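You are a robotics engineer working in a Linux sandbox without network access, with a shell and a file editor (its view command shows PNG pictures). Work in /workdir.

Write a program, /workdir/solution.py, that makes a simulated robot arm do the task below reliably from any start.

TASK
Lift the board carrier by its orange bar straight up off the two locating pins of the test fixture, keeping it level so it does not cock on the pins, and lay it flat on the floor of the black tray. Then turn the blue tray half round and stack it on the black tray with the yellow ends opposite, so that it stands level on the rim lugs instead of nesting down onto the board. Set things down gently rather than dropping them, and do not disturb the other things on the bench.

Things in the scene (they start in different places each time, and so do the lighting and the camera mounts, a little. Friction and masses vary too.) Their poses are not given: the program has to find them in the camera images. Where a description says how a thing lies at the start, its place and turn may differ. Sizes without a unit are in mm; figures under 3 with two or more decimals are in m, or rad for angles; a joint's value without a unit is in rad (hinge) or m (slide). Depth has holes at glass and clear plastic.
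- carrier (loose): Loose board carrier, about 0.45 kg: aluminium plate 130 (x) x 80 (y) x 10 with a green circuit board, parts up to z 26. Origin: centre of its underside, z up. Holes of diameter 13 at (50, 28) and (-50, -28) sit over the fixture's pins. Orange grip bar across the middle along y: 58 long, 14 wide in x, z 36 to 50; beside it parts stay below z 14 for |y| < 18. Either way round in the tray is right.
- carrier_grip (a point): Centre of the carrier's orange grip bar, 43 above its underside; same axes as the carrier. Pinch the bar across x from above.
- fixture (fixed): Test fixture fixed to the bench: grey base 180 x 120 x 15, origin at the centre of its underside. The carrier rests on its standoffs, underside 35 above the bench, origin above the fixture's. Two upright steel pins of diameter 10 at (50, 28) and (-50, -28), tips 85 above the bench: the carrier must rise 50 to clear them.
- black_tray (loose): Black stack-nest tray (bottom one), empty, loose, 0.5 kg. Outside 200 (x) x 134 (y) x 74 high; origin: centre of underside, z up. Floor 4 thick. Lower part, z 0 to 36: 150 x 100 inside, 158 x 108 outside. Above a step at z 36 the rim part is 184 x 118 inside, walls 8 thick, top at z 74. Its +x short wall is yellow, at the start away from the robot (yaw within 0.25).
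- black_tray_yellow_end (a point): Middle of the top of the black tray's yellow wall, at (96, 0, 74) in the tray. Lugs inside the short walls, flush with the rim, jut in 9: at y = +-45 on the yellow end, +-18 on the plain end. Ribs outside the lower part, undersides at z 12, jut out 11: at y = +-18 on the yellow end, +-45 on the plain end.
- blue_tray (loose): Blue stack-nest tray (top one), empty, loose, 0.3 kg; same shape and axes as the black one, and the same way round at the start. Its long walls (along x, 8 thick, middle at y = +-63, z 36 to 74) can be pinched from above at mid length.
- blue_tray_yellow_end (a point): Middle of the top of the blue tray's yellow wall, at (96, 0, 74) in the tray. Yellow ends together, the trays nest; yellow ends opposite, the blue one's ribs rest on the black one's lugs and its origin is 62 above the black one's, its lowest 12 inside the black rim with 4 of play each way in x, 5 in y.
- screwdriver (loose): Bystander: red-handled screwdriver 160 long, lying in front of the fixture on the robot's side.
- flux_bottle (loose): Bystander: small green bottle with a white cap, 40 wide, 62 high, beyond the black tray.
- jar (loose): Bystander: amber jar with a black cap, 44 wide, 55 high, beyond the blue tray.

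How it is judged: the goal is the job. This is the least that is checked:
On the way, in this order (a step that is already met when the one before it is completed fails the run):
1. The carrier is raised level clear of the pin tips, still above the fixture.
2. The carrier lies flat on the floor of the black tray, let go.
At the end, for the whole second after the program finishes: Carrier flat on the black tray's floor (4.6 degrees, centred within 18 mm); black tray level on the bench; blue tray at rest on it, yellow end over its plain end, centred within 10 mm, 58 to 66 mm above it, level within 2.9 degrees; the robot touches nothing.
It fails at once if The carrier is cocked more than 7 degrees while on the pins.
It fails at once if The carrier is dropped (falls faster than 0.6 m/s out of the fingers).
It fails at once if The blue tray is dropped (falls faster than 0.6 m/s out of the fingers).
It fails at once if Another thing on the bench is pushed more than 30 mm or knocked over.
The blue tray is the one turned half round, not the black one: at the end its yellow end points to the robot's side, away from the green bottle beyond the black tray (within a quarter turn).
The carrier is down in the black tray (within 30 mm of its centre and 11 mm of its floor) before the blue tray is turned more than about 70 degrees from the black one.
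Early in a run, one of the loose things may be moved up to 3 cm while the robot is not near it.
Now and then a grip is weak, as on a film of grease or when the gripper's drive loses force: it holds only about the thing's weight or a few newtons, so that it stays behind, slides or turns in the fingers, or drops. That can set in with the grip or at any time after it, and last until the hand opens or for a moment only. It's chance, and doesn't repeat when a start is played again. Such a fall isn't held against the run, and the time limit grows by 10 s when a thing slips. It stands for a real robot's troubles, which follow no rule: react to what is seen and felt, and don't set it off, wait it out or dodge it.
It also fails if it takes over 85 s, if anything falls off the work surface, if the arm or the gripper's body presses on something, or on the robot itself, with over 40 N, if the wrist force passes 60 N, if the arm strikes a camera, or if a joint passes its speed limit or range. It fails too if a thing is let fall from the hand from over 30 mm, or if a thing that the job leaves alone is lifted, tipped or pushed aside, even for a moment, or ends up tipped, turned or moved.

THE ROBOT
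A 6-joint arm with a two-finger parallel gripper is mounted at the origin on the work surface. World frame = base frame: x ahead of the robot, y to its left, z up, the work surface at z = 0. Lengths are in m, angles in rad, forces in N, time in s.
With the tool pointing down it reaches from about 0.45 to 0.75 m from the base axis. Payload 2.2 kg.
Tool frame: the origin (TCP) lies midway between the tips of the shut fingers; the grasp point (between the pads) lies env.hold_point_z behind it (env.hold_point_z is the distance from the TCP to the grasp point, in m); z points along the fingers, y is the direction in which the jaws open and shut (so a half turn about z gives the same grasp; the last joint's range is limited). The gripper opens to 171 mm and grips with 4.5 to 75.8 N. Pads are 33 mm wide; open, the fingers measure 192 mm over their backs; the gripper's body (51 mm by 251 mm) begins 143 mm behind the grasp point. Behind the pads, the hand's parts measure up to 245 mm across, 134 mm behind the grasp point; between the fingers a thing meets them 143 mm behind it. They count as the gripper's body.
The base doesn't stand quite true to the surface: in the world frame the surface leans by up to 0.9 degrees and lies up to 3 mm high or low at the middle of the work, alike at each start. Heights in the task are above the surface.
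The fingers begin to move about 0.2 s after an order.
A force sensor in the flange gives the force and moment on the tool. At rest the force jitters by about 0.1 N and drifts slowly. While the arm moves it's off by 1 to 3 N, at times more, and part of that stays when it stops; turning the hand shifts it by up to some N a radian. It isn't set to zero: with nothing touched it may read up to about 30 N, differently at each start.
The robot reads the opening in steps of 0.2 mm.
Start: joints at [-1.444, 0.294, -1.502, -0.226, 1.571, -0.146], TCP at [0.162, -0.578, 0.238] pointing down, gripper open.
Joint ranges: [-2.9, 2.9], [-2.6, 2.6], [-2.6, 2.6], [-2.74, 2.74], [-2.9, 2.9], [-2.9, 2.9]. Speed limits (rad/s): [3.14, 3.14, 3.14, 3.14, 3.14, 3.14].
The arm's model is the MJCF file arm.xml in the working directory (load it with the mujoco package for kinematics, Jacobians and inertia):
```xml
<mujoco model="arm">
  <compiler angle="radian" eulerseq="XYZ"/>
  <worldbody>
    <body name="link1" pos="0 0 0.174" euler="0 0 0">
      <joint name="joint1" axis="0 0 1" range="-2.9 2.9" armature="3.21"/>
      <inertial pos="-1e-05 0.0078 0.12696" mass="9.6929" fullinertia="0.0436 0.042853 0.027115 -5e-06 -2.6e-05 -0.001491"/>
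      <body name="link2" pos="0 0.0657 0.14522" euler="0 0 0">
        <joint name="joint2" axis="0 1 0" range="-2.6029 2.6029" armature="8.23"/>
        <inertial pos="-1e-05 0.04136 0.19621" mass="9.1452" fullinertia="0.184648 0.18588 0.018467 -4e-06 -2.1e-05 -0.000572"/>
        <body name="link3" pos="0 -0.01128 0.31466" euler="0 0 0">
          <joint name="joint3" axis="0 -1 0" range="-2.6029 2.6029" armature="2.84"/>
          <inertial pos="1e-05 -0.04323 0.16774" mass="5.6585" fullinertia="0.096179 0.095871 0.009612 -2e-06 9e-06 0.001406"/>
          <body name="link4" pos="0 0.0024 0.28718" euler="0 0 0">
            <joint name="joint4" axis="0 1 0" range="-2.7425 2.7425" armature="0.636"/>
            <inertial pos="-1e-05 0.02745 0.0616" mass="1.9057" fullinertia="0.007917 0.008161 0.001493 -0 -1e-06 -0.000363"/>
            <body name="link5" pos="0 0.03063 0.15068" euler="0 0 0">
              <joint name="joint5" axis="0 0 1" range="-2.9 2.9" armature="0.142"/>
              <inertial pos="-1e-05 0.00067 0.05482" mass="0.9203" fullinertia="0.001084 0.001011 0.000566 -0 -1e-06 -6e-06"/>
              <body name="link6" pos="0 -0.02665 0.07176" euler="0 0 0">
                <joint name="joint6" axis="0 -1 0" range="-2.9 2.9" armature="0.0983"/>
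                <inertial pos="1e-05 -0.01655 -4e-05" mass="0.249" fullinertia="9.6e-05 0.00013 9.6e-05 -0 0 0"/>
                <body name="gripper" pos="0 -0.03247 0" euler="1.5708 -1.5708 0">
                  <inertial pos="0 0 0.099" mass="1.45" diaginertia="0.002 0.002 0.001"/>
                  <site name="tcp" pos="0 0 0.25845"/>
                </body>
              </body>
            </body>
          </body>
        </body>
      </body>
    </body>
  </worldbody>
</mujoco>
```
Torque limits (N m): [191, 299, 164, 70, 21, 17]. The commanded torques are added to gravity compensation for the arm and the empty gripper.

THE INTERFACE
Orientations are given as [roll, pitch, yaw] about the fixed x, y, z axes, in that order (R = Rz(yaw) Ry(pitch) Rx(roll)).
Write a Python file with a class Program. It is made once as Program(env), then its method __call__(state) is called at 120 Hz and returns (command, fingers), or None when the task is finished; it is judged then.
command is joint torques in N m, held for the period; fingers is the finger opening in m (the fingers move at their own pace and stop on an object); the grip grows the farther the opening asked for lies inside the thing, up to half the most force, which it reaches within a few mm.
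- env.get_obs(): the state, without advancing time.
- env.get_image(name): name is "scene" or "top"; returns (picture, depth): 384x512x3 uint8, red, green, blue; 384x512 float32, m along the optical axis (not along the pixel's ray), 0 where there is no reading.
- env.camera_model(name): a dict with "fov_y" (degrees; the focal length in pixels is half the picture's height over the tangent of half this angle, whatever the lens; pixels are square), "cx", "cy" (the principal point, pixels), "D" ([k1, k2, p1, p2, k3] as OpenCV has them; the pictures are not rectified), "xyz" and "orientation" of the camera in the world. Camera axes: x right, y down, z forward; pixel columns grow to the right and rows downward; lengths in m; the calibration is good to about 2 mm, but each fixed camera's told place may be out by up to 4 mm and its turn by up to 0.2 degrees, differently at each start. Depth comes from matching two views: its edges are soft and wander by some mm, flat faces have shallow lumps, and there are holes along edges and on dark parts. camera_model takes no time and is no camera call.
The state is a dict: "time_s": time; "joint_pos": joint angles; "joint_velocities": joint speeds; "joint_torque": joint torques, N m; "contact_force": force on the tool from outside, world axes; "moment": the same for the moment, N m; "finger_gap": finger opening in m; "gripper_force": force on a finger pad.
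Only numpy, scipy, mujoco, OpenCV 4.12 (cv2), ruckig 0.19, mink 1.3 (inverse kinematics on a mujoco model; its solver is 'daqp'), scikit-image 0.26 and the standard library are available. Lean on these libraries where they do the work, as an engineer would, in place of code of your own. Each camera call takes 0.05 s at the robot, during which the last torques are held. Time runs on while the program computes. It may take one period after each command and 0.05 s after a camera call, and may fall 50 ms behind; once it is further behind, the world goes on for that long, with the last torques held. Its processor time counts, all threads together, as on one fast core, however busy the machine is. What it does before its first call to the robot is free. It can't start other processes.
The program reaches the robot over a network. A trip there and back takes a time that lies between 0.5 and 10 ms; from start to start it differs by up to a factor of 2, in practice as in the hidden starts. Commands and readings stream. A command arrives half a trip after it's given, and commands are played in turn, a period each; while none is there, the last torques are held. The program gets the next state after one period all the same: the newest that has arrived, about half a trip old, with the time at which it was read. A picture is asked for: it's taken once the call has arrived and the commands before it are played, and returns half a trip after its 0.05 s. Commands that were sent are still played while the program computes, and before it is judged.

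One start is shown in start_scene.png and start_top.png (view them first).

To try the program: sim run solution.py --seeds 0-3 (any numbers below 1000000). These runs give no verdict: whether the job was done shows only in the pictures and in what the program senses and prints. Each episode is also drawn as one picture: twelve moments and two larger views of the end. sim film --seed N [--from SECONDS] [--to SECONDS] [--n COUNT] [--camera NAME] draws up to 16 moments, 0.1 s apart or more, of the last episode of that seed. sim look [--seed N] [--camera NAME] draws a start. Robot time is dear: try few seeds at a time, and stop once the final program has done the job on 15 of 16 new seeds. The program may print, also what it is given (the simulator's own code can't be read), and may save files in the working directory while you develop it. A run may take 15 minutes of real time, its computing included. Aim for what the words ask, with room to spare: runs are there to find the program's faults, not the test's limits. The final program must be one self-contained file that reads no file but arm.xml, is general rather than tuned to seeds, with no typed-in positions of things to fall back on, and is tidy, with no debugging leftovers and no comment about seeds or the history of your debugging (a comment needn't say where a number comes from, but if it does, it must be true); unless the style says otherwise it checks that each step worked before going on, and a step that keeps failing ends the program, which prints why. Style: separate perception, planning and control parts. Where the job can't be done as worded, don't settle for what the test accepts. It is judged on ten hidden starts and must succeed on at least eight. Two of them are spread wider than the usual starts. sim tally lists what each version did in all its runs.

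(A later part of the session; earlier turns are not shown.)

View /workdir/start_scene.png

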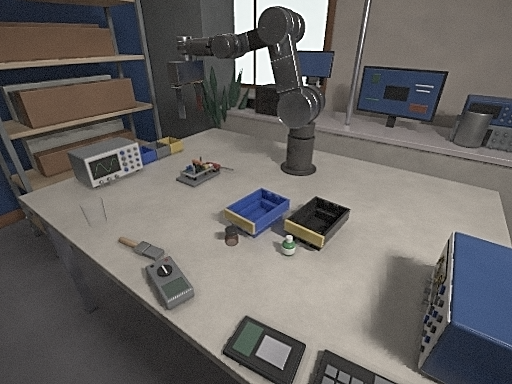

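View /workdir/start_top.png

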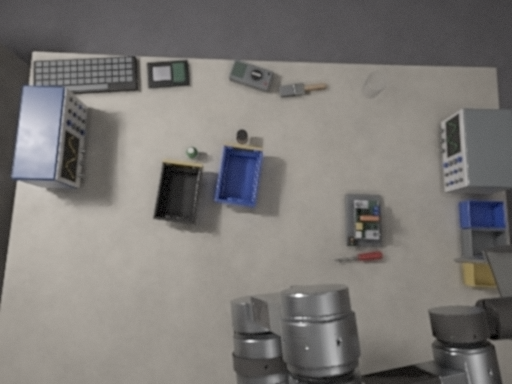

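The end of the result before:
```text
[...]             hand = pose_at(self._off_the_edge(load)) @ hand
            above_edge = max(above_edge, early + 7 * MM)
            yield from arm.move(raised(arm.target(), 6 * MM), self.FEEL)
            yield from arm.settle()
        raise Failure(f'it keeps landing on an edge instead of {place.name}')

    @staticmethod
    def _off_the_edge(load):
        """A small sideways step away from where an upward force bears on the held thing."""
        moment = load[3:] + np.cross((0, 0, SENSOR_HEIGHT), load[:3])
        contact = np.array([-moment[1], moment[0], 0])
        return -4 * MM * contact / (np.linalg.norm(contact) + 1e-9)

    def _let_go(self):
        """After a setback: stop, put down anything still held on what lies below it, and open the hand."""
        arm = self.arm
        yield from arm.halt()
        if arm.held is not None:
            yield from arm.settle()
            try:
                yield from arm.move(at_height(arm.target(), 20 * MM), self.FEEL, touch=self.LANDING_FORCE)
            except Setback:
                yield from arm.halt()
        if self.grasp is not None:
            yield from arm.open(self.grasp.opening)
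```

```bash
cd /workdir; PYTHONPATH=dev python - <<'EOF'
from ed import Ed
e=Ed()
e.between("    def press(","    def grip(",'''    def press(self, force, tare, seconds):
        """Press straight down until most of a force has been felt for so long. Gives the load on the hand."""
        borne = 0.0
        for _ in range(round(3 / DT)):
            load = self.wrench(3) - tare
            self._give_way(load - (0, 0, force, 0, 0, 0))
            yield
            self._check_hold()
            borne += DT * (load[2] > 0.7 * force)
            if borne >= seconds:
                self.stay()
                return self.wrench() - tare
        raise Setback('nothing bears it')

''')
e.between("            touched = yield from arm.move(raised(hand, above_edge)","            if arm.hand()[2, 3] - hand[2, 3] > place.leeway","""            if not (yield from arm.move(raised(hand, above_edge), self.RISE / 2, touch=self.LANDING_FORCE + 2)):
                yield from arm.settle()
                tare = arm.wrench()
                yield from arm.move(raised(hand, -8 * MM), self.TOUCH_DOWN, touch=self.LANDING_FORCE)
            yield from arm.press(self.LANDING_FORCE, tare, 0.1)
""")
e.rep("self.LANDING_FORCE + 2, tare, 0.5)","self.LANDING_FORCE + 2, tare, 0.4)")
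e.between("            yield from arm.settle()\n            try:","        if self.grasp is not None:","""            try:
                yield from arm.settle()
                tare = arm.wrench()
                yield from arm.move(at_height(arm.target(), 20 * MM), self.FEEL, touch=self.LANDING_FORCE)
                yield from arm.press(self.LANDING_FORCE, tare, 0.1)
            except Setback:
                yield from arm.halt()
""")
e.rep("        if np.linalg.norm(carrier[:3, 3] - self.seat[:3, 3]) < 10 * MM and tilt_of(carrier) < 0.15:","        if shift_between(carrier, self.seat) < 10 * MM and abs(carrier[2, 3] - SEAT_HEIGHT) < 7 * MM:")
e.rep("np.diag([0.5, 0.5, 0.5])","0.5 * np.eye(3)")
e.rep("""        if now is None or max(shift_between(now, before), 0.1 * turn_between(now, before)) < tolerance:
""","""        if now is None or (shift_between(now, before) < 3.5 * MM and turn_between(now, before) < 0.035):
""")
e.rep("def track(self, name, sighting, tolerance):","def track(self, name, sighting):")
e.rep("self.eyes.track(name, before, 3.5 * MM)","self.eyes.track(name, before)")
e.rep("    WRIST_MARGIN = 0.1\n","    PLACE_MARGIN = 0.1      # to the joint limits, for the corrections made while setting down\n")
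e.rep("self.WRIST_MARGIN","self.PLACE_MARGIN")
e.rep("    FOUND, FOLLOWED = 0.6, 0.3\n","    FOUND, FOLLOWED = 0.6, 0.3      # least share of a thing's landmarks to be seen\n")
e.rep('''        """Repeat an attempt until the cameras show that it has worked."""''','''        """Repeat an attempt until the check, which also tells where the thing is, shows that it has worked."""''')
e.rep("done, pose = check()","done, where = check()")
e.rep("attempt(pose)","attempt(where)")
e.save()
EOF
awk 'length>120' solution.py; sim run solution.py --seeds 1000-1003
```

```text
seed 1000: ran (44.62 s, 0.3 s of it while the program computed)
  peaks (forces smoothed over 0.04 s; joint_speed as a share of its limit): {'wrist_N': 6.38, 'joint_speed': 0.57}
  printed:
     13.1 s  set down in the black tray, +0.2 mm from the expected height
     28.3 s  set down crosswise on the rim, +0.6 mm from the expected height
     40.5 s  set down stacked, +1.0 mm from the expected height
     43.1 s  done
seed 1001: ran (35.07 s, 0.33 s of it while the program computed)
  peaks (forces smoothed over 0.04 s; joint_speed as a share of its limit): {'wrist_N': 9.0, 'joint_speed': 0.79}
  printed:
     13.3 s  set down in the black tray, +0.3 mm from the expected height
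     30.6 s  set down stacked, +0.1 mm from the expected height
     33.7 s  done
seed 1002: ran (36.16 s, 0.38 s of it while the program computed)
  peaks (forces smoothed over 0.04 s; joint_speed as a share of its limit): {'wrist_N': 8.18, 'joint_speed': 0.57}
  printed:
     12.6 s  set down in the black tray, +0.8 mm from the expected height
     31.6 s  set down stacked, +0.5 mm from the expected height
     34.7 s  done
seed 1003: ran (47.48 s, 0.51 s of it while the program computed)
  peaks (forces smoothed over 0.04 s; joint_speed as a share of its limit): {'wrist_N': 8.77, 'joint_speed': 0.68}
  printed:
     13.8 s  set down in the black tray, +0.6 mm from the expected height
     24.5 s  the blue tray: the grip is weak; trying again
     43.1 s  set down stacked, +1.0 mm from the expected height
     46.0 s  done
seed 1000 drawn, picture: /workdir/pics/film_37_1000.png
seed 1001 drawn, picture: /workdir/pics/film_37_1001.png
seed 1002 drawn, picture: /workdir/pics/film_37_1002.png
seed 1003 drawn, picture: /workdir/pics/film_37_1003.png
4 run
```

```bash
cd /workdir; cat > dev/ends.py <<'EOF'
import sys,glob,cv2,numpy as np,os
rows=[]
for s in sys.argv[1:]:
    f=max(glob.glob(f'pics/film_*_{s}.png'),key=os.path.getmtime);im=cv2.imread(f)
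    a=cv2.resize(im[60:190,40:260],(508,300),interpolation=cv2.INTER_CUBIC)
    r=np.hstack([a,im[750:1050,70:530],im[790:1090,680:1120]]);cv2.putText(r,s,(5,290),0,.7,(0,0,255),2);rows.append(r)
cv2.imwrite('pics/a.png',np.vstack(rows))
EOF
python dev/ends.py 1000 1001 1002 1003
```

View /workdir/pics/a.png

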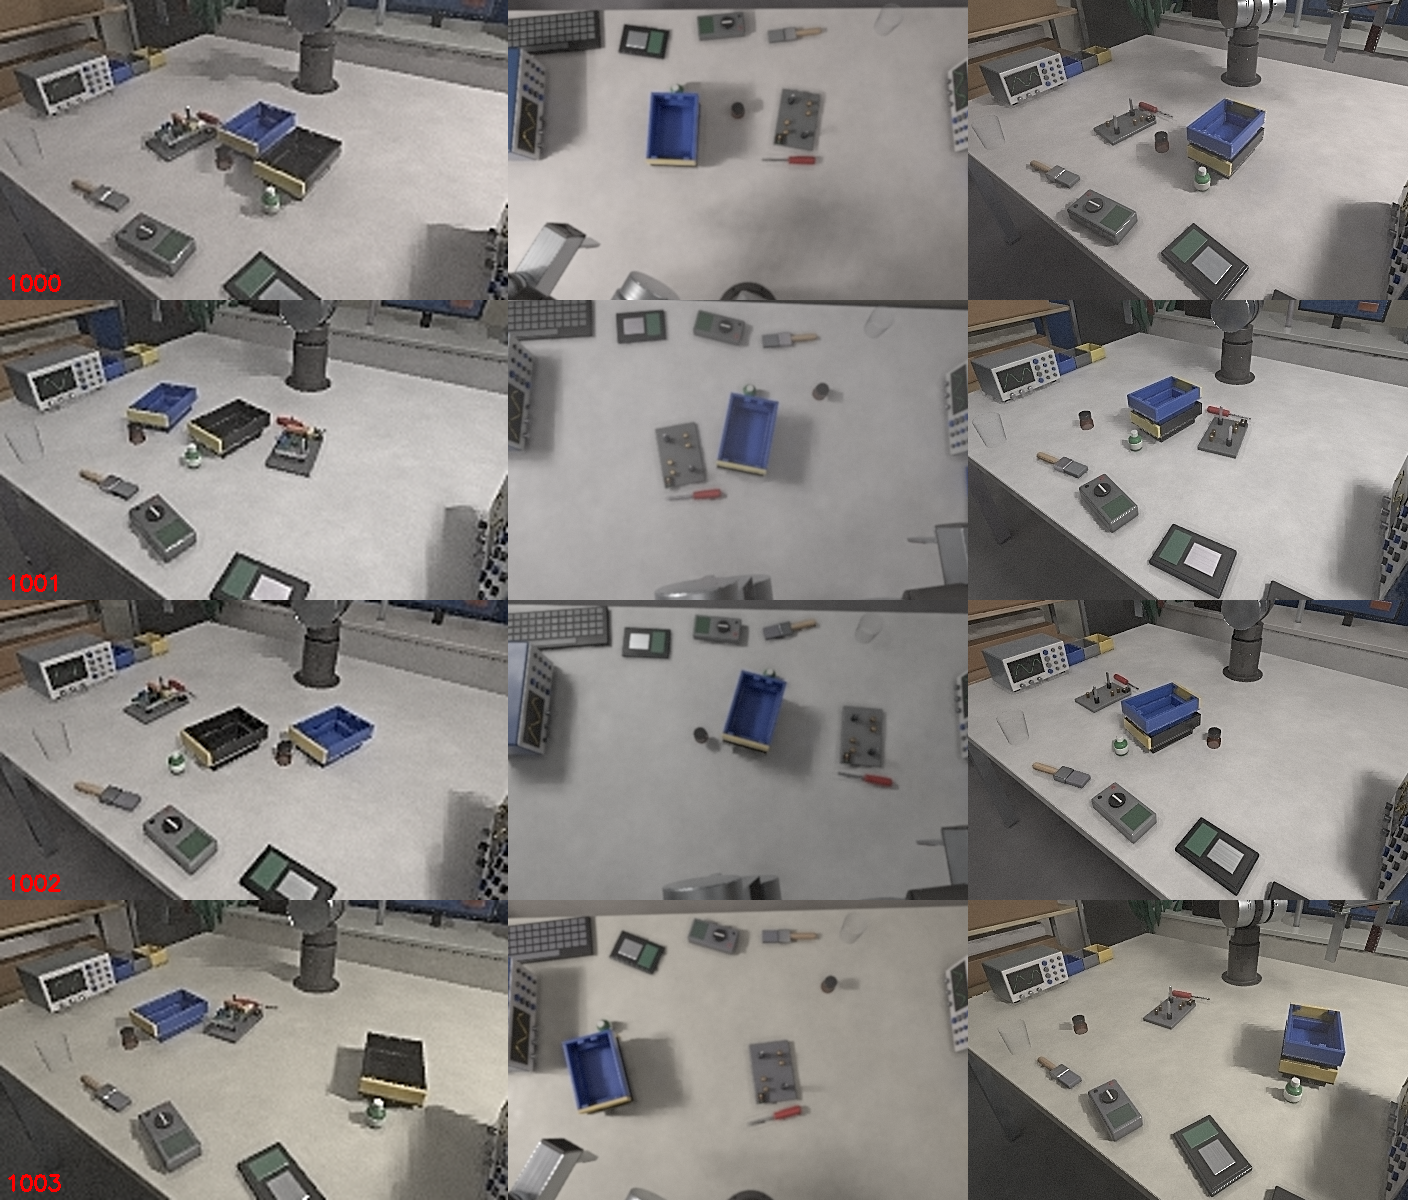

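```bash
cd /workdir; sim run solution.py --seeds 1004-1009 | grep -v drawn; python dev/ends.py 1004 1005 1006 1007 1008 1009
```

View /workdir/pics/a.png

```text
seed 1004: ran (35.33 s, 0.37 s of it while the program computed)
  peaks (forces smoothed over 0.04 s; joint_speed as a share of its limit): {'wrist_N': 5.46, 'joint_speed': 0.57}
  printed:
     12.5 s  set down in the black tray, +0.4 mm from the expected height
     30.8 s  set down stacked, +0.4 mm from the expected height
     33.9 s  done
seed 1005: ran (36.58 s, 0.33 s of it while the program computed)
  peaks (forces smoothed over 0.04 s; joint_speed as a share of its limit): {'wrist_N': 5.28, 'joint_speed': 0.57}
  printed:
     12.7 s  set down in the black tray, +1.0 mm from the expected height
     32.0 s  set down stacked, +0.8 mm from the expected height
     35.1 s  done
seed 1006: ran (36.4 s, 0.37 s of it while the program computed)
  peaks (forces smoothed over 0.04 s; joint_speed as a share of its limit): {'wrist_N': 7.62, 'joint_speed': 0.71}
  printed:
     13.5 s  set down in the black tray, +0.5 mm from the expected height
     32.1 s  set down stacked, +1.5 mm from the expected height
     34.9 s  done
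seed 1007: ran (35.02 s, 0.29 s of it while the program computed)
  peaks (forces smoothed over 0.04 s; joint_speed as a share of its limit): {'wrist_N': 5.34, 'joint_speed': 0.82}
  printed:
     12.9 s  set down in the black tray, -0.2 mm from the expected height
     31.1 s  set down stacked, +3.1 mm from the expected height
     33.6 s  done
seed 1008: ran (36.18 s, 0.32 s of it while the program computed)
  peaks (forces smoothed over 0.04 s; joint_speed as a share of its limit): {'wrist_N': 7.23, 'joint_speed': 0.85}
  printed:
     13.0 s  set down in the black tray, +0.0 mm from the expected height
     32.1 s  set down stacked, +0.6 mm from the expected height
     34.7 s  done
seed 1009: ran (35.95 s, 0.37 s of it while the program computed)
  peaks (forces smoothed over 0.04 s; joint_speed as a share of its limit): {'wrist_N': 7.02, 'joint_speed': 0.57}
  printed:
     12.5 s  set down in the black tray, +0.7 mm from the expected height
     31.5 s  set down stacked, +0.5 mm from the expected height
     34.5 s  done
6 run
```

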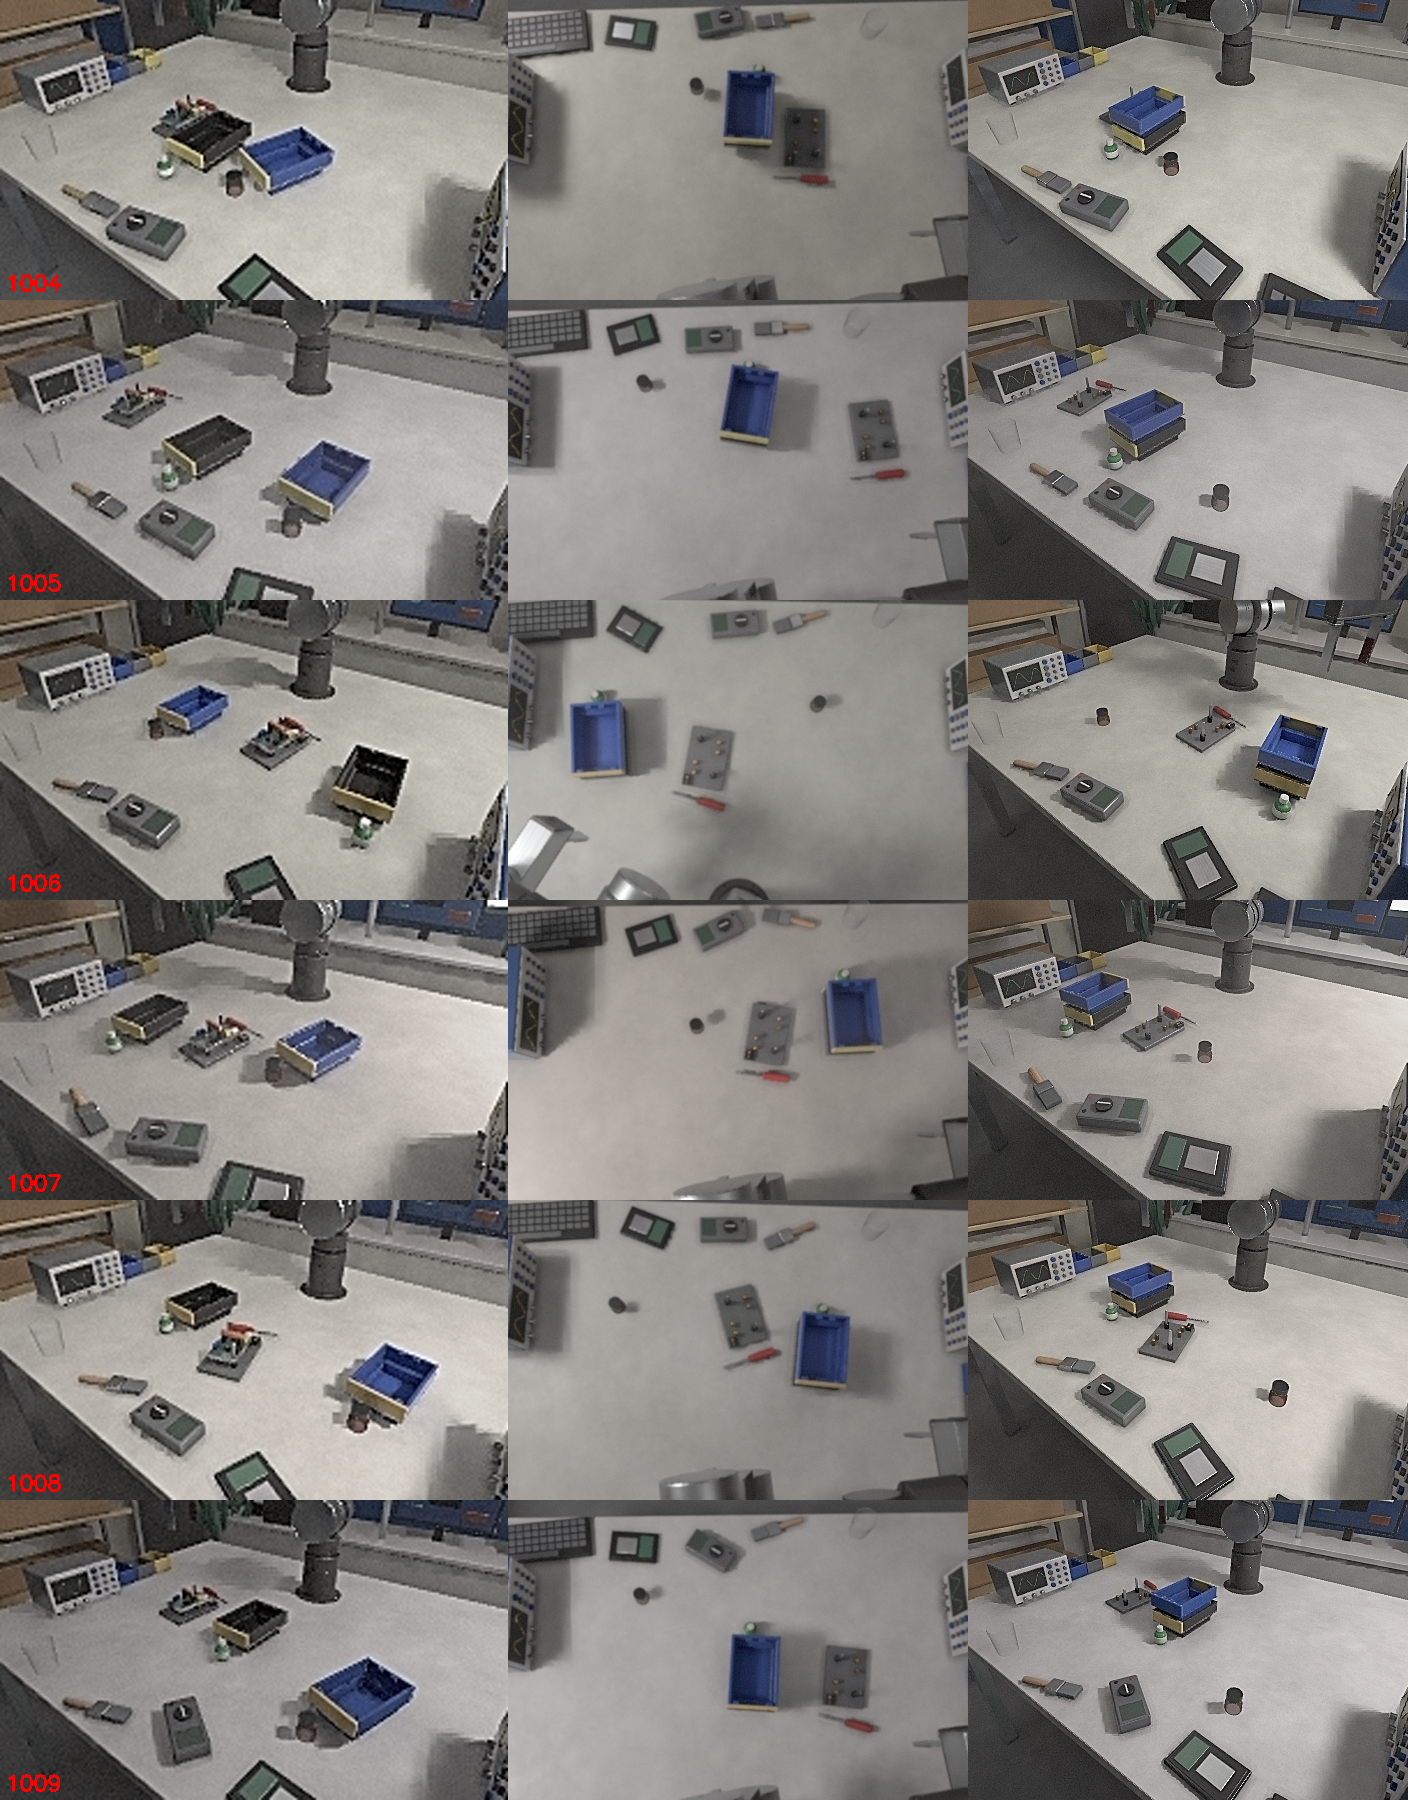

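```bash
cd /workdir; sim run solution.py --seeds 1010-1015 | grep -v drawn; python dev/ends.py 1010 1011 1012 1013 1014 1015
```

View /workdir/pics/a.png

```text
seed 1010: ran (44.16 s, 0.33 s of it while the program computed)
  peaks (forces smoothed over 0.04 s; joint_speed as a share of its limit): {'wrist_N': 6.5, 'joint_speed': 0.57}
  printed:
     12.5 s  set down in the black tray, +0.3 mm from the expected height
     27.6 s  set down crosswise on the rim, -0.1 mm from the expected height
     39.7 s  set down stacked, +1.0 mm from the expected height
     42.8 s  done
seed 1011: ran (35.43 s, 0.29 s of it while the program computed)
  peaks (forces smoothed over 0.04 s; joint_speed as a share of its limit): {'wrist_N': 9.32, 'joint_speed': 0.81}
  printed:
     13.0 s  set down in the black tray, +0.1 mm from the expected height
     31.5 s  set down stacked, -0.1 mm from the expected height
     34.0 s  done
seed 1012: ran (35.79 s, 0.34 s of it while the program computed)
  peaks (forces smoothed over 0.04 s; joint_speed as a share of its limit): {'wrist_N': 7.34, 'joint_speed': 0.79}
  printed:
     12.8 s  set down in the black tray, +0.7 mm from the expected height
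     31.6 s  set down stacked, +1.2 mm from the expected height
     34.3 s  done
seed 1013: ran (35.63 s, 0.32 s of it while the program computed)
  peaks (forces smoothed over 0.04 s; joint_speed as a share of its limit): {'wrist_N': 6.26, 'joint_speed': 0.83}
  printed:
     13.8 s  set down in the black tray, -0.3 mm from the expected height
     31.2 s  set down stacked, +0.2 mm from the expected height
     34.1 s  done
seed 1014: ran (36.48 s, 0.36 s of it while the program computed)
  peaks (forces smoothed over 0.04 s; joint_speed as a share of its limit): {'wrist_N': 7.99, 'joint_speed': 0.57}
  printed:
     13.2 s  set down in the black tray, +0.4 mm from the expected height
     32.6 s  set down stacked, +1.0 mm from the expected height
     35.0 s  done
seed 1015: ran (38.18 s, 0.31 s of it while the program computed)
  peaks (forces smoothed over 0.04 s; joint_speed as a share of its limit): {'wrist_N': 6.95, 'joint_speed': 0.57}
  printed:
     13.7 s  set down in the black tray, +0.7 mm from the expected height
     32.9 s  set down stacked, +1.0 mm from the expected height
     36.7 s  done
6 run
```

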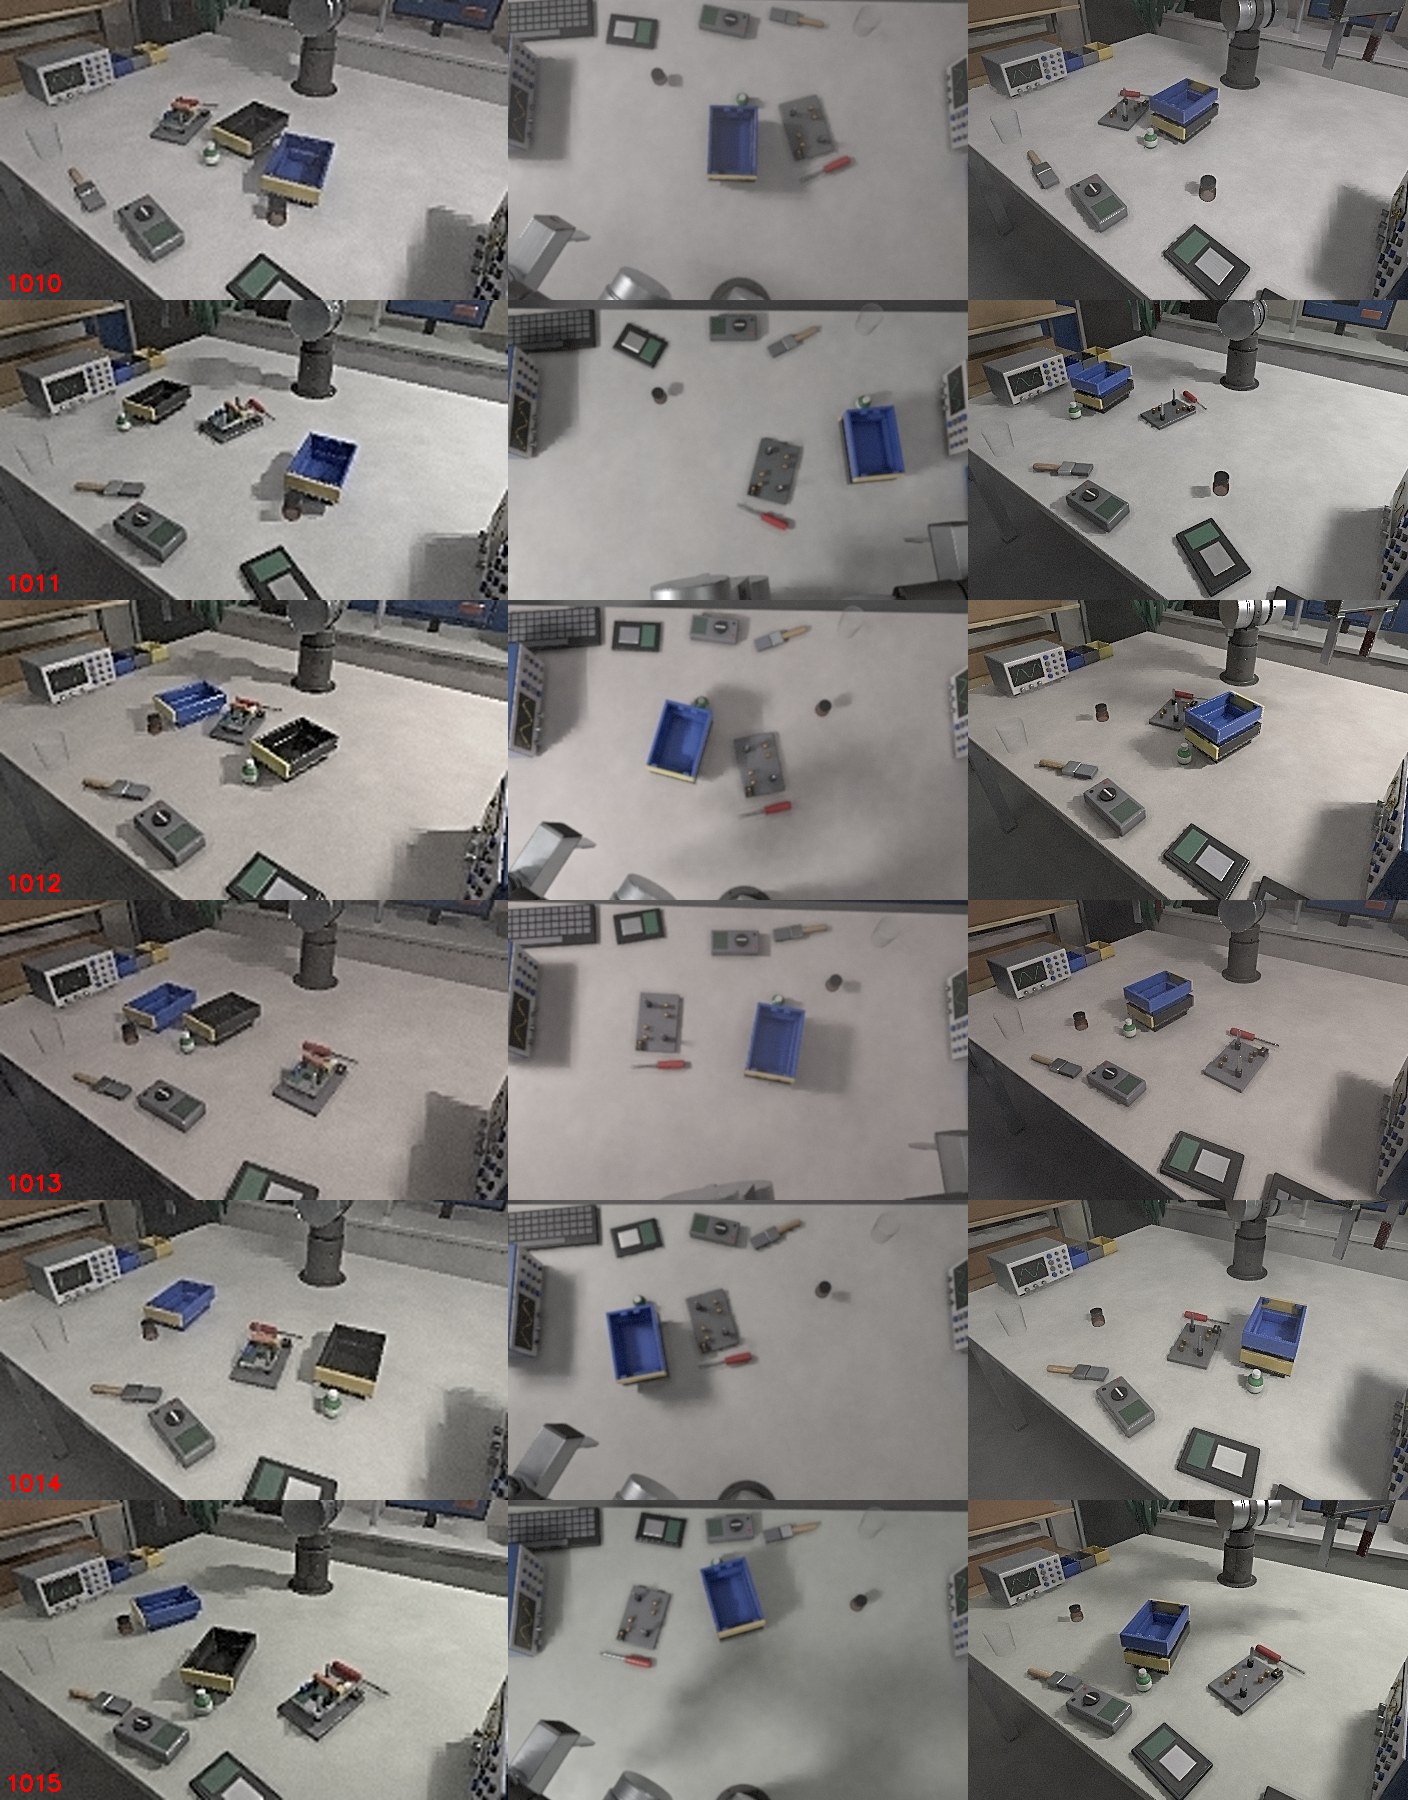

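```bash
cd /workdir; sim tally; grep -n -i "seed\|debug\|pickle\|open(" solution.py; python -c "import solution"; rm -rf __pycache__
```

```text
version 1, dev/probe.py: 2 runs, on seeds 0-1; peak wrist force 3 N, highest fall 0 mm, largest shift of a thing to be left alone 0 mm
version 2, dev/ident.py: 1 runs, on seeds 2; peak wrist force 3 N, highest fall 0 mm, largest shift of a thing to be left alone 0 mm
version 3, dev/probe.py: 14 runs, on seeds 2-15; peak wrist force 3 N, highest fall 0 mm, largest shift of a thing to be left alone 0 mm
version 4, dev/logged.py: 1 runs, on seeds 0; peak wrist force 8 N, highest fall 0 mm, largest shift of a thing to be left alone 0 mm
version 5, dev/logged.py: 4 runs, on seeds 1-4; peak wrist force 12 N, highest fall 1 mm, largest shift of a thing to be left alone 0 mm
version 6, dev/logged.py: 4 runs, on seeds 5-8; peak wrist force 16 N, highest fall 91 mm, largest shift of a thing to be left alone 0 mm
version 7, dev/logged.py: 4 runs, on seeds 9-12; peak wrist force 9 N, highest fall 73 mm, largest shift of a thing to be left alone 0 mm
version 8, dev/logged.py: 3 runs, on seeds 13-15; peak wrist force 10 N, highest fall 24 mm, largest shift of a thing to be left alone 0 mm
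version 9, solution.py as it stands: 16 runs, on seeds 1000-1015; peak wrist force 9 N, highest fall 0 mm, largest shift of a thing to be left alone 0 mm
809:    def open(self, opening):
997:        yield from self.arm.open(self.grasp.opening)
1059:                yield from arm.open(self.grasp.opening)
1090:            yield from arm.open(self.grasp.opening)
```

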